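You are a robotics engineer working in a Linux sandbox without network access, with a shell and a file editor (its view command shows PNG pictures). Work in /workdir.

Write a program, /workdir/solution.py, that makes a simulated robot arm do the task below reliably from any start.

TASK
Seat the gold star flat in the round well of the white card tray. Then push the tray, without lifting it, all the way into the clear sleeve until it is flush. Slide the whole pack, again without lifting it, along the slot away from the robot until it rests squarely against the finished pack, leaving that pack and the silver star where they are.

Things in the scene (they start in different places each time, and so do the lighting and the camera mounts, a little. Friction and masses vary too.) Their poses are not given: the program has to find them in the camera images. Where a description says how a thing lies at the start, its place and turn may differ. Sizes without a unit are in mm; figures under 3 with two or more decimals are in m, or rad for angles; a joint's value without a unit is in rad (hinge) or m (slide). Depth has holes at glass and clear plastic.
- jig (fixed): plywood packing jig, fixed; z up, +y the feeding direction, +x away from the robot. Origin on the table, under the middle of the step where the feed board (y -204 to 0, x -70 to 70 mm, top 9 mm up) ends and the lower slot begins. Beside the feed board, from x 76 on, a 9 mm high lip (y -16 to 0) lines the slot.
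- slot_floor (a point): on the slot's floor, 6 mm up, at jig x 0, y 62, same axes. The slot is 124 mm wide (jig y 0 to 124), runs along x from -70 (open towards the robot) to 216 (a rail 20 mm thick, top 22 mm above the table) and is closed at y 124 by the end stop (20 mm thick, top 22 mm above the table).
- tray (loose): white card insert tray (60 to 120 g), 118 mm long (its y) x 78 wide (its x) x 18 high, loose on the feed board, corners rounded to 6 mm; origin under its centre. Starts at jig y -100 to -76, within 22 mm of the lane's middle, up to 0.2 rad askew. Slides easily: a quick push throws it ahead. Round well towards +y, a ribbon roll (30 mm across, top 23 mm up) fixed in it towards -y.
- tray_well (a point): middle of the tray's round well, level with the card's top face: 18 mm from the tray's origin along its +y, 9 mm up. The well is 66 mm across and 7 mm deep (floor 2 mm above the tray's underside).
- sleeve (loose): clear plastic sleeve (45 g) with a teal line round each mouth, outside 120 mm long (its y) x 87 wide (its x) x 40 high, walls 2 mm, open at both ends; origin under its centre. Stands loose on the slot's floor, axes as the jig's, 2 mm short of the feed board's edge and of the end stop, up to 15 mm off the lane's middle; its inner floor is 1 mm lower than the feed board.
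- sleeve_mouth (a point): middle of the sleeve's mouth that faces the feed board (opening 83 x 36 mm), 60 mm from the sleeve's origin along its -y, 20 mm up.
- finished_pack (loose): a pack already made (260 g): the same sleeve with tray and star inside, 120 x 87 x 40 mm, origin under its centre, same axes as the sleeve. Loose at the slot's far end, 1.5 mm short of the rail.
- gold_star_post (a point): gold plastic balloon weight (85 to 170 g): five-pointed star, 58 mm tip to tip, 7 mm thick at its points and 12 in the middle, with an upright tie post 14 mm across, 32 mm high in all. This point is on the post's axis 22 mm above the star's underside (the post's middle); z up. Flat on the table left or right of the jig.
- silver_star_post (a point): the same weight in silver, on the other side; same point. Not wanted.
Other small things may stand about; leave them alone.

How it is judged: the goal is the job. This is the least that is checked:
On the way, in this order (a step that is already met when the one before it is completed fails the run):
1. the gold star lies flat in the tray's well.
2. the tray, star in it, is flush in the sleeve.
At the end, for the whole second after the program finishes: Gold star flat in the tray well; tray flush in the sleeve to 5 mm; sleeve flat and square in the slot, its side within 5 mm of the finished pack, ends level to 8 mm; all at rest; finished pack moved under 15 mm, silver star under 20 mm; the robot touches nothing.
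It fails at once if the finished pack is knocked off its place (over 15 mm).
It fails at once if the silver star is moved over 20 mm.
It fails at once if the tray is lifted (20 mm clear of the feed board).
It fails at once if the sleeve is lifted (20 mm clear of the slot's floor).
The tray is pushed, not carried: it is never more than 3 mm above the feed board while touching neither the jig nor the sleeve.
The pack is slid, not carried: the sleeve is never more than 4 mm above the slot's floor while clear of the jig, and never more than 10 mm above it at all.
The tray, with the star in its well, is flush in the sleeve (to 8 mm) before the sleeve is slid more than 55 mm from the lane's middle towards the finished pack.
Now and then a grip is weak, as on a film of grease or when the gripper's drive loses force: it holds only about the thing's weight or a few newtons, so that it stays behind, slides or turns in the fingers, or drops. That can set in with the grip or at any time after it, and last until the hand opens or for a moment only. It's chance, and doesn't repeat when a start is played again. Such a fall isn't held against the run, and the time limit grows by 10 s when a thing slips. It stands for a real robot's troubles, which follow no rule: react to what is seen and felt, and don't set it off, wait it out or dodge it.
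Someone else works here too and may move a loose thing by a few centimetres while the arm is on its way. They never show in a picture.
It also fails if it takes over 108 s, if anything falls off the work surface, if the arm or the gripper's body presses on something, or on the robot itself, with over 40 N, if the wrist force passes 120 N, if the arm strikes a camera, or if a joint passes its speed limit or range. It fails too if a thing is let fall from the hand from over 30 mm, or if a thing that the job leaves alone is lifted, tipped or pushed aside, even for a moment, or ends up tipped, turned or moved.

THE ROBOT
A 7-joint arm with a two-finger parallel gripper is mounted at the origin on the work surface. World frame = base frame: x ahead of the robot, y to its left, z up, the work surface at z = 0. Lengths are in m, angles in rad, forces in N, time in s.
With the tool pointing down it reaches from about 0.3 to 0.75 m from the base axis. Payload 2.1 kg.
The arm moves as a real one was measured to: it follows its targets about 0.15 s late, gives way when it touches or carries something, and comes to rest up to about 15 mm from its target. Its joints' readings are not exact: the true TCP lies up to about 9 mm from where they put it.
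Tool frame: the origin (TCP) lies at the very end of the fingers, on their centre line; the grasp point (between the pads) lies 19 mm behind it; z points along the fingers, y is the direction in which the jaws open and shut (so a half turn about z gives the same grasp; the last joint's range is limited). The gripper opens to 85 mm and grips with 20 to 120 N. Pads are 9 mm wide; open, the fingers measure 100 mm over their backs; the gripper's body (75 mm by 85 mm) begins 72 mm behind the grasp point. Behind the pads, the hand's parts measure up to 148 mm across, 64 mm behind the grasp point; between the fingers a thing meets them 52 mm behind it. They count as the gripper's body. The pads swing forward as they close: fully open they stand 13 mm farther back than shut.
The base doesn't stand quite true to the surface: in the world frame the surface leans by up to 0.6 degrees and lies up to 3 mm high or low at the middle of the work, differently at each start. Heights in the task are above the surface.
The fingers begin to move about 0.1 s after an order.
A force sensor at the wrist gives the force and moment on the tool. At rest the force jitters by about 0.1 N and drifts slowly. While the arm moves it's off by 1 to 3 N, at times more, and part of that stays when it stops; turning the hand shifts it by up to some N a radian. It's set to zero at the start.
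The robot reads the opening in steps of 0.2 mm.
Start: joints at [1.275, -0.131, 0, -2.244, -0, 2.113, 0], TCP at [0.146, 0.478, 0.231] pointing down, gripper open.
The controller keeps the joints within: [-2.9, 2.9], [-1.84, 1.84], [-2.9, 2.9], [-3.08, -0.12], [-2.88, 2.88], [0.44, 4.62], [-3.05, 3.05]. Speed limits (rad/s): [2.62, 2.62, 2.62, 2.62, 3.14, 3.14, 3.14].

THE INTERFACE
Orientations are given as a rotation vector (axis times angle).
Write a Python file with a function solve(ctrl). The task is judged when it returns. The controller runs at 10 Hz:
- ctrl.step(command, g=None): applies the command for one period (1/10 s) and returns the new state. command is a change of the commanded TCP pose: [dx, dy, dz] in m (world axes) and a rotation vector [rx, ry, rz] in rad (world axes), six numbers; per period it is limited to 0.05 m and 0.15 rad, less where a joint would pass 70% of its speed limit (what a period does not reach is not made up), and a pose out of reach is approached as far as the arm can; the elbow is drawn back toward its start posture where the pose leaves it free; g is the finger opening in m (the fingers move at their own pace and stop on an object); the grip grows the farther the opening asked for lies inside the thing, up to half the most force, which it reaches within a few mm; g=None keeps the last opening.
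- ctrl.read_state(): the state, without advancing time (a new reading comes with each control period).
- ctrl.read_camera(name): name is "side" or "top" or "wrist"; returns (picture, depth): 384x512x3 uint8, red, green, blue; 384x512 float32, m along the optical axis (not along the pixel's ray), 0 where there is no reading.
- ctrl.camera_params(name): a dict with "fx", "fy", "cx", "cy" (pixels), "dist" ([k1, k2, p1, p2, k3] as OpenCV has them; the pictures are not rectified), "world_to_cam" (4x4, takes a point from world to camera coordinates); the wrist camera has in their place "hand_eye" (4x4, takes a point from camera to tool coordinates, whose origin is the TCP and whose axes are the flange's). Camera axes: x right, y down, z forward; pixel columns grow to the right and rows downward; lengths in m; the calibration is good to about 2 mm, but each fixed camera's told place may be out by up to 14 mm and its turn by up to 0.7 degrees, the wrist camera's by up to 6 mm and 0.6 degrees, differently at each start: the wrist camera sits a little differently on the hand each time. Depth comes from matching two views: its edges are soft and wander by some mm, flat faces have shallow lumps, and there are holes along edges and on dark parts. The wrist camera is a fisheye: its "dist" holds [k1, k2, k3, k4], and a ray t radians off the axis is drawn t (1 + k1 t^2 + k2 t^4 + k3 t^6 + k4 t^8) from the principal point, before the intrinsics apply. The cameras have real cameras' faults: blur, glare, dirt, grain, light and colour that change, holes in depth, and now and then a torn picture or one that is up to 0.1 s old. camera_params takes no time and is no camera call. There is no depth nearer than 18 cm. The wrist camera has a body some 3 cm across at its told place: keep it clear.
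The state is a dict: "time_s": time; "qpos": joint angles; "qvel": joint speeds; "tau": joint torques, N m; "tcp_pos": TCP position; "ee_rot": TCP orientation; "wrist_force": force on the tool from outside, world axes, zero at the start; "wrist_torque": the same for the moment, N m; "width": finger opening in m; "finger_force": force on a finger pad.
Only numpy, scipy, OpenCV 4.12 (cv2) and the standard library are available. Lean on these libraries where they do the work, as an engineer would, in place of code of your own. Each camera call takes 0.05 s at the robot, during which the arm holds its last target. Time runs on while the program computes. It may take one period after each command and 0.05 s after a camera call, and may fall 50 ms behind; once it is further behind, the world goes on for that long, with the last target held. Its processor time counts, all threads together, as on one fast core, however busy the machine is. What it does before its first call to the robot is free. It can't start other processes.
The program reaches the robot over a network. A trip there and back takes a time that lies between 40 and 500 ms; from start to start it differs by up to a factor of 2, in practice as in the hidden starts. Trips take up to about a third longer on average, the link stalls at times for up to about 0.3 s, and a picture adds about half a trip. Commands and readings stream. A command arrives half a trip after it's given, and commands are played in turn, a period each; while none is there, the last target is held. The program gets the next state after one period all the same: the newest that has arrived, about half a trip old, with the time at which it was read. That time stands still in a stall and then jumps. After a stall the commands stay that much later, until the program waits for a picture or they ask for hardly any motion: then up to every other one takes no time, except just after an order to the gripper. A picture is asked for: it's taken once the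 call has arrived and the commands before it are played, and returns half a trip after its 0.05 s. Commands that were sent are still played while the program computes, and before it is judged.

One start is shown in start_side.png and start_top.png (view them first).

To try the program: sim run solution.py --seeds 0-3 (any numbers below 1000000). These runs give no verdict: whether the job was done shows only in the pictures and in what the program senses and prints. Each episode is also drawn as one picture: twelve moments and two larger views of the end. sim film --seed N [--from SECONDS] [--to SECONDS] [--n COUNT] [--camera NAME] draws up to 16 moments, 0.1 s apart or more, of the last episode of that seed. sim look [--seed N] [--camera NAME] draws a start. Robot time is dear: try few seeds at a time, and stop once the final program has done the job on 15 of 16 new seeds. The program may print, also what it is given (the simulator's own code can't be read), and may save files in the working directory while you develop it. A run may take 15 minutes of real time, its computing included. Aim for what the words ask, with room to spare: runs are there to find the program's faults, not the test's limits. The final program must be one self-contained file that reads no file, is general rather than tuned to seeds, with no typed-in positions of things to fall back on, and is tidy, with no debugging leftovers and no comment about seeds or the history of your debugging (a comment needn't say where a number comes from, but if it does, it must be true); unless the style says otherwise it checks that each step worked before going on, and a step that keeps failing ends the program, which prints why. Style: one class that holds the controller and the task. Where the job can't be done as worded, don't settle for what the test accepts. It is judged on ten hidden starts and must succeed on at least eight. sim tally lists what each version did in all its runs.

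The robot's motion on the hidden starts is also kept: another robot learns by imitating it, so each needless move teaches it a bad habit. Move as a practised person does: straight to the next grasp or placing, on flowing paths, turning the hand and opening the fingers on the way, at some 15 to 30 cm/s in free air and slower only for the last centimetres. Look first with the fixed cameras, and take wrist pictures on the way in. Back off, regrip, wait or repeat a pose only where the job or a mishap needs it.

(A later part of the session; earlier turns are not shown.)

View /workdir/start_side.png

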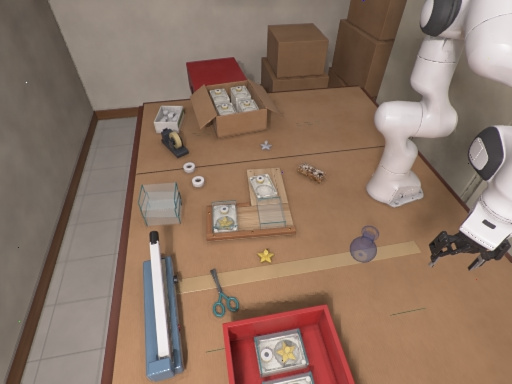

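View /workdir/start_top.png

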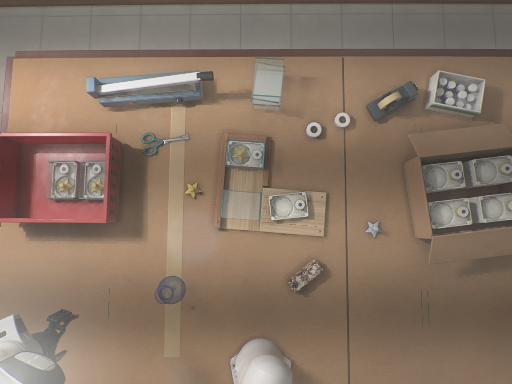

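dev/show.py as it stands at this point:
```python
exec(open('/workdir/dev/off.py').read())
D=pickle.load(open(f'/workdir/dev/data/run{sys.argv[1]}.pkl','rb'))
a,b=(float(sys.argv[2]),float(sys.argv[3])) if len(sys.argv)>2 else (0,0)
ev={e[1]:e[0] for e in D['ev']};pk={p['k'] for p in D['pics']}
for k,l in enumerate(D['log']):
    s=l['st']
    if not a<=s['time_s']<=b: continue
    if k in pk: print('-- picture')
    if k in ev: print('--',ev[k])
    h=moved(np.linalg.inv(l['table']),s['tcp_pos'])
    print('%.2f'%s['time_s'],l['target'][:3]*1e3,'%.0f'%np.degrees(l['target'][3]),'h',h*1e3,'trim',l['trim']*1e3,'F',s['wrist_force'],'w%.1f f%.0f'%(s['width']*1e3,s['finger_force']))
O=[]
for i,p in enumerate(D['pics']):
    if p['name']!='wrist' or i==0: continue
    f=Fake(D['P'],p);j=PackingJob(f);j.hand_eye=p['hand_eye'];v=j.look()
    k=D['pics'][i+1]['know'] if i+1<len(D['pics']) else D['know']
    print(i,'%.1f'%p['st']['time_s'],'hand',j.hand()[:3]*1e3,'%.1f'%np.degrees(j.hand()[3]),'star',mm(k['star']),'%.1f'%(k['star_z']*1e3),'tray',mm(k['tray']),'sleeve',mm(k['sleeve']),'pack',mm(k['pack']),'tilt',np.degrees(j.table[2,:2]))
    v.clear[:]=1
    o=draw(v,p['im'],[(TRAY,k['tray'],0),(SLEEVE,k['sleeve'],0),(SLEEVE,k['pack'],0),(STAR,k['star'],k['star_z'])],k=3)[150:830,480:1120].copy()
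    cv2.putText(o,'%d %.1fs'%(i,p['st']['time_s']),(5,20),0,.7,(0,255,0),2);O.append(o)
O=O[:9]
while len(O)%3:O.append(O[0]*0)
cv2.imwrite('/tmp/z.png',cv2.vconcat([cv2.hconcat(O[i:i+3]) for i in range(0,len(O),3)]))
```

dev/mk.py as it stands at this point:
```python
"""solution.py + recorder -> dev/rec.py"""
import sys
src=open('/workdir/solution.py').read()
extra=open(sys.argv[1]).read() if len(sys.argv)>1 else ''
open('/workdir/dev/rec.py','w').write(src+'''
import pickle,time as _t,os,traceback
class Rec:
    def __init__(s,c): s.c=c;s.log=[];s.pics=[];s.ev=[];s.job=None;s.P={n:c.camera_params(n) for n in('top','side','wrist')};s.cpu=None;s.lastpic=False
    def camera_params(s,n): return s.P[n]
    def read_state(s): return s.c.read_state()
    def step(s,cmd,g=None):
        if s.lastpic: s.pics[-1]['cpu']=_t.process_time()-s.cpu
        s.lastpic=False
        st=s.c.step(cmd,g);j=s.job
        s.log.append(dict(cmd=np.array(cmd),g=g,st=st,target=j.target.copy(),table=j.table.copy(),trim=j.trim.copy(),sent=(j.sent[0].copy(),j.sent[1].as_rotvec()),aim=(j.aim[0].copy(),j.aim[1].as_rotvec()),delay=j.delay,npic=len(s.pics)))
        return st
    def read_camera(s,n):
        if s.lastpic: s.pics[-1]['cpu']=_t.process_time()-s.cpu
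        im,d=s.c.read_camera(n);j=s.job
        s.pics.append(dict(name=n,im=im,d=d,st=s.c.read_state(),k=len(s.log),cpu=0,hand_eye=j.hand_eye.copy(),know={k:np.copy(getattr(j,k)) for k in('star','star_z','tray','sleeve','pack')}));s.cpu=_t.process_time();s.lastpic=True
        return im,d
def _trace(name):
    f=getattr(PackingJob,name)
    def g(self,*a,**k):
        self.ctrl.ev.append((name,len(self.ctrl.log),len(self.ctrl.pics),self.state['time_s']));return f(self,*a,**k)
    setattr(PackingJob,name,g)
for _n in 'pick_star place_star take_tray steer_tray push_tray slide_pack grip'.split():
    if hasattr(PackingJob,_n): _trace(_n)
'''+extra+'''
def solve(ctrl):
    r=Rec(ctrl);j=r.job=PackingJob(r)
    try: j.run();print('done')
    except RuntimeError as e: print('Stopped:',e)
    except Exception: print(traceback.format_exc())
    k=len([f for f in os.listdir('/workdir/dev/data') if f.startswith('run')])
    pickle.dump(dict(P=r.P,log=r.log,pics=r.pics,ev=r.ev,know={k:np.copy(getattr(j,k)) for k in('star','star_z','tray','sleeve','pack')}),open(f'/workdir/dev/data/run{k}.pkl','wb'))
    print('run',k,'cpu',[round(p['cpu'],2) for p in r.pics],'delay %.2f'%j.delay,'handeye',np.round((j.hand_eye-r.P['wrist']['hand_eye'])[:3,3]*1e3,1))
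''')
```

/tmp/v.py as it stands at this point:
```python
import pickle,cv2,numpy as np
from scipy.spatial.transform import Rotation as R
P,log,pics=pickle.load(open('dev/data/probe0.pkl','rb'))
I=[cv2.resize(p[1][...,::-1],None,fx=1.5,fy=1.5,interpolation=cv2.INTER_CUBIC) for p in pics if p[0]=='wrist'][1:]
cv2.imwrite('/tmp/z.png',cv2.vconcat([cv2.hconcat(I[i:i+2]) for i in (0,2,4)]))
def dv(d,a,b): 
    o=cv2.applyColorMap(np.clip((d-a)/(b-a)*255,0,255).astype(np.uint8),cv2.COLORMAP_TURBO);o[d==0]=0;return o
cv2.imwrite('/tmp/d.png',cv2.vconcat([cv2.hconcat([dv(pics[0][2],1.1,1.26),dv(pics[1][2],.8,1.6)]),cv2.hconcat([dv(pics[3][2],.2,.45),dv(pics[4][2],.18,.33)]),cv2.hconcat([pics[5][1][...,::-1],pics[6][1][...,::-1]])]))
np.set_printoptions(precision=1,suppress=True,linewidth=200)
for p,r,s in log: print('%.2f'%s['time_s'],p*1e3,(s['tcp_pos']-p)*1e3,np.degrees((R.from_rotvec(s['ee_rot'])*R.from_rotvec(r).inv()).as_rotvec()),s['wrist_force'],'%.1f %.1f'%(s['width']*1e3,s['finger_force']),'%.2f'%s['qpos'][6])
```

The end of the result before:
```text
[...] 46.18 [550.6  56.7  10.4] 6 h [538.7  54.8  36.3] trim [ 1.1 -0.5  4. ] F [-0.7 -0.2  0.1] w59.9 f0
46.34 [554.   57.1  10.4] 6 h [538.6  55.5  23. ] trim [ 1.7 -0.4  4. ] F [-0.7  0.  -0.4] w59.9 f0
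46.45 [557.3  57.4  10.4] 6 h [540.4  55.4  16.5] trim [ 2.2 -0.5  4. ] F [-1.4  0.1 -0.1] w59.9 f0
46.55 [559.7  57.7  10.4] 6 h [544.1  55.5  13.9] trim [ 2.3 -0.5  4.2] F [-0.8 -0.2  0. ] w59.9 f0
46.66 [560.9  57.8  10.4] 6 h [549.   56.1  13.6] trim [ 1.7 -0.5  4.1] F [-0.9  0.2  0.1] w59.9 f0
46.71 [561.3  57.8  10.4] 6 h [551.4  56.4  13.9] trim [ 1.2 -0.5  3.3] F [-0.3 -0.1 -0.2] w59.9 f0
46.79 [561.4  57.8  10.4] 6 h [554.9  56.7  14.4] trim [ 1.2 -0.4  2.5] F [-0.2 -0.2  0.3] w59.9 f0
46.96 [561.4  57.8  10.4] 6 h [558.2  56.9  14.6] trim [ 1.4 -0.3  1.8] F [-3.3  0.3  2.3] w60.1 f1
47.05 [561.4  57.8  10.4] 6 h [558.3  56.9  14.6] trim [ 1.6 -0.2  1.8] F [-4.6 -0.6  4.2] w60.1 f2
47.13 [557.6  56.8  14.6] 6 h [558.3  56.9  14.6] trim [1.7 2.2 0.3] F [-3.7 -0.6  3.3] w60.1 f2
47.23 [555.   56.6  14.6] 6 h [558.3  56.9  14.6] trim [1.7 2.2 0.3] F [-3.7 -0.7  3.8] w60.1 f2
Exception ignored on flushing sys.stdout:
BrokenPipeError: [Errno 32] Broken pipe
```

```bash
cd /workdir; cat > dev/p2.py <<'E'
def _run(self):
    self.repeat(self.calibrate_wrist_camera,'a'); self.repeat(self.survey,'b')
    hover=np.r_[self.star[:2],HOVER_Z,0.0]
    self.move((np.r_[hover[:2],TRANSIT_Z,0],FAST),(hover,FAST),opening=OPEN); self.pause(3)
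    v=self.look(); self.find_star(v,self.star,0.07); p=self.star[:2].copy()
    for z,yaw in ((.085,-np.pi/2),(.085,0),(.085,np.pi/2),(.04,np.pi/2),(.04,0),(.04,-np.pi/2)):
        self.move((np.r_[p,z,yaw],BRISK)); self.pause(6,free=(1,1,1))
        v=self.look(); ok=self.find_star(v,self.star,0.02)
        print(z,round(yaw,2),ok,np.round(self.star[:2]*1e3,1),'world',np.round(moved(self.table,np.r_[self.star[:2],0])*1e3,1),'hand',np.round(self.hand()*1e3,1),np.round(np.degrees(self.table[2,:2]),2))
    q=p+[0.0,-0.06*np.sign(p[1])*0]+np.array([0.055,0])
    self.move((np.r_[q,.045,-np.pi/2],BRISK),opening=0.01); self.pause(4,free=(1,1,1)); self.look()
    self.move((np.r_[q,.012,-np.pi/2],SLOW)); self.pause(4,free=(1,1,1)); f0=self.state['wrist_force'][2]
    for i in range(50):
        self.step(self.target-[0,0,.0005,0],None,(1,1,0))
        if self.state['wrist_force'][2]-f0>5: break
    print('touch z',self.hand()[2]*1e3,'setback',tip_setback(self.state['width'])*1e3)
    self.look()
    print('touch z',self.hand()[2]*1e3)
    self.rise(.05)
PackingJob.run=_run
E
python3 dev/mk.py dev/p2.py; sim run dev/rec.py --seeds 0-2
```

```text
seed 0: ran (28.63 s, 0.26 s of it while the program computed)
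  peaks (forces smoothed over 0.04 s; joint_speed as a share of its limit): {'wrist_N': 7.63, 'joint_speed': 0.38}
  printed:
    0.085 -1.57 True [470.3 355.4] world [470.6 356.1   4.6] hand [  470.5   357.4    87.2 -1566.9] [0.21 0.42]
    0.085 0 True [472.1 356.1] world [473.5 356.1   4.5] hand [472.7 358.4  85.9  -6.6] [ 0.91 -0.03]
    0.085 1.57 True [471.2 358.5] world [473.2 359.4   4.6] hand [ 472.3  357.4   84.9 1566.1] [1.36 0.59]
    0.04 1.57 True [471.1 360.2] world [472.  360.6   4.9] hand [ 475.6  360.3   39.7 1566.9] [1.3  0.61]
    0.04 0 True [472.2 357.9] world [472.9 357.9   4.6] hand [471.8 356.8  40.6   6.4] [0.9  0.07]
    0.04 -1.57 True [469.7 355.8] world [469.8 356.1   4.1] hand [  472.4   358.5    40.8 -1566.8] [0.16 0.39]
    touch z 5.529051775481174 setback 0.03963192606256385
    touch z 5.799238319738735
    done
    run 9 cpu [0.03, 0.22, 0.04, 0.03, 0.03, 0.03, 0.02, 0.03, 0.03, 0.0, 0.01] delay 0.38 handeye [-0.3  3.2  6.9]
seed 1: ran (29.57 s, 0.26 s of it while the program computed)
  peaks (forces smoothed over 0.04 s; joint_speed as a share of its limit): {'wrist_N': 6.9, 'joint_speed': 0.37}
  printed:
    0.085 -1.57 True [ 578.2 -331.3] world [ 577.8 -332.3   -2. ] hand [  582.7  -329.4    85.3 -1566.3] [-0.29 -0.72]
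    0.085 0 True [ 581.9 -330.1] world [ 5.822e+02 -3.315e+02 -4.000e-01] hand [ 582.4 -328.1   83.7  -13.8] [ 0.22 -0.93]
    0.085 1.57 True [ 580.6 -327.6] world [ 5.810e+02 -3.285e+02 -3.000e-01] hand [ 580.9 -328.7   83.8 1566.8] [ 0.27 -0.61]
    0.04 1.57 True [ 580.6 -327. ] world [ 5.808e+02 -3.274e+02 -1.000e-01] hand [ 583.  -328.3   42.2 1566.9] [ 0.29 -0.58]
    0.04 0 True [ 582.8 -329.3] world [ 5.830e+02 -3.299e+02  1.000e-01] hand [ 583.4 -329.4   38.4    5. ] [ 0.28 -0.88]
    0.04 -1.57 True [ 579.4 -331.9] world [ 5.793e+02 -3.325e+02 -4.000e-01] hand [  582.4  -329.     40.9 -1565.7] [-0.12 -0.81]
    touch z 6.6038967650118865 setback 0.03963192606256385
    touch z 6.1011487728821825
    done
    run 10 cpu [0.03, 0.22, 0.04, 0.03, 0.03, 0.02, 0.03, 0.02, 0.02, 0.01, 0.01] delay 0.44 handeye [ 0.5 -2.4  5.7]
seed 2: ran (31.06 s, 0.25 s of it while the program computed)
  peaks (forces smoothed over 0.04 s; joint_speed as a share of its limit): {'wrist_N': 6.95, 'joint_speed': 0.38}; upsets: ['gold_star was moved 19 mm at 4.7 s']
  printed:
    0.085 -1.57 True [ 564.1 -368.1] world [ 565.1 -368.3   -1.2] hand [  565.3  -367.     83.6 -1566.2] [ 0.66 -0.15]
    0.085 0 True [ 565.6 -367.9] world [ 5.664e+02 -3.680e+02  1.000e-01] hand [ 566.9 -366.6   84.5  -15.1] [ 0.58 -0.08]
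    0.085 1.57 True [ 564.4 -366.7] world [ 5.649e+02 -3.671e+02 -2.000e-01] hand [ 564.9 -366.6   84.9 1567.1] [ 0.35 -0.31]
    0.04 1.57 True [ 565.9 -366.4] world [ 5.662e+02 -3.667e+02  4.000e-01] hand [ 568.8 -366.9   39.6 1567.1] [ 0.42 -0.34]
    0.04 0 True [ 567.  -366.3] world [ 5.674e+02 -3.663e+02 -2.000e-01] hand [ 565.2 -366.3   40.7    4.6] [0.6  0.03]
    0.04 -1.57 True [ 565.4 -368.6] world [ 5.660e+02 -3.688e+02 -4.000e-01] hand [  564.8  -366.3    39.8 -1565.8] [ 0.79 -0.2 ]
    touch z 3.974038254902397 setback 0.03963192606256385
    touch z 3.684244792959691
    done
    run 11 cpu [0.03, 0.21, 0.04, 0.03, 0.03, 0.03, 0.03, 0.02, 0.02, 0.0, 0.01] delay 0.37 handeye [-2.1  2.2  3. ]
seed 0 drawn, picture: /workdir/pics/film_13_0.png
seed 1 drawn, picture: /workdir/pics/film_13_1.png
seed 2 drawn, picture: /workdir/pics/film_13_2.png
3 run
```

```bash
cd /workdir; cat > dev/cal.py <<'E'
exec(open('/workdir/dev/off.py').read())
O=[]
for k,e in ((9,(1.9,.6,5.8)),(10,(2.2,.9,6.1)),(11,(.9,.2,3.7))):
    D=pickle.load(open(f'/workdir/dev/data/run{k}.pkl','rb'));p=D['pics'][0]
    f=Fake(D['P'],p);j=PackingJob(f);j.calibrate_wrist_camera(False)
    print(j.hand_eye[:3,3]*1e3,j.hand_eye[:3,2]*100,p['st']['width'],D['P']['wrist']['fx'],np.array(D['P']['wrist']['hand_eye'])[:3,3]*1e3)
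    he=j.hand_eye.copy();he[:3,3]-=np.array(e)/1e3
    o=cv2.resize(p['im'][...,::-1],None,fx=6,fy=6,interpolation=cv2.INTER_CUBIC)
    for H,c in((j.hand_eye,(0,0,255)),(he,(0,255,0))):
        v=SimpleNamespace(lens=j.lenses['wrist'],pose=H);w=p['st']['width']/2
        P=np.array([[x,s*w,-.013-b] for x in(-.0045,.0045) for s in(-1,1) for b in np.linspace(0,.036,10)]+[[-.0045,s*(w+y),-.013] for s in(-1,1) for y in np.linspace(0,.007,5)])
        U=project(v,P)
        for u in U: cv2.circle(o,(int((u[0]+.5)*6),int((u[1]+.5)*6)),2,c,-1)
    a=(U.min(0)*6-100).astype(int);b=(U.max(0)*6+100).astype(int)
    O.append(cv2.resize(o[a[1]:b[1],a[0]:b[0]],(1500,480)))
    print('depth at tips',p['d'][U[:,1].astype(int),U[:,0].astype(int)])
cv2.imwrite('/tmp/z.png',cv2.vconcat(O))
E
python3 dev/cal.py
```

View /tmp/z.png

```text
[ -83.4    1.  -164.1] [28.7  0.  95.8] 0.085306 142.368 [ -83.1   -2.2 -171. ]
depth at tips [0.  0.  0.  0.  0.  0.  0.  0.  0.  0.  0.4 0.  0.  0.  0.  0.  0.  0.  0.  0.  0.  0.  0.  0.  0.  0.  0.  0.  0.  0.  0.  0.  0.  0.  0.  0.  0.  0.  0.  0.  0.  0.  0.  0.  0.  0.4 0.4 0.  0.
 0. ]
[ -82.6   -4.6 -165.3] [28.7  0.  95.8] 0.085306 142.368 [ -83.1   -2.2 -171. ]
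depth at tips [0.4 0.  0.  0.  0.  0.  0.  0.  0.  0.  0.  0.  0.  0.  0.  0.  0.  0.  0.  0.  0.  0.  0.  0.  0.  0.  0.  0.  0.  0.  0.  0.  0.  0.  0.  0.  0.  0.  0.  0.  0.4 0.4 0.4 0.4 0.  0.  0.4 0.4 0.4
 0.4]
[ -85.1    0.  -168. ] [28.7  0.  95.8] 0.085306 142.368 [ -83.1   -2.2 -170.9]
depth at tips [0.4 0.  0.  0.  0.  0.  0.  0.  0.  0.  0.4 0.  0.  0.  0.  0.  0.  0.  0.  0.  0.  0.  0.  0.  0.  0.  0.  0.  0.  0.  0.  0.  0.  0.  0.  0.  0.  0.  0.  0.  0.4 0.  0.4 0.4 0.4 0.4 0.4 0.  0.4
 0.4]
```

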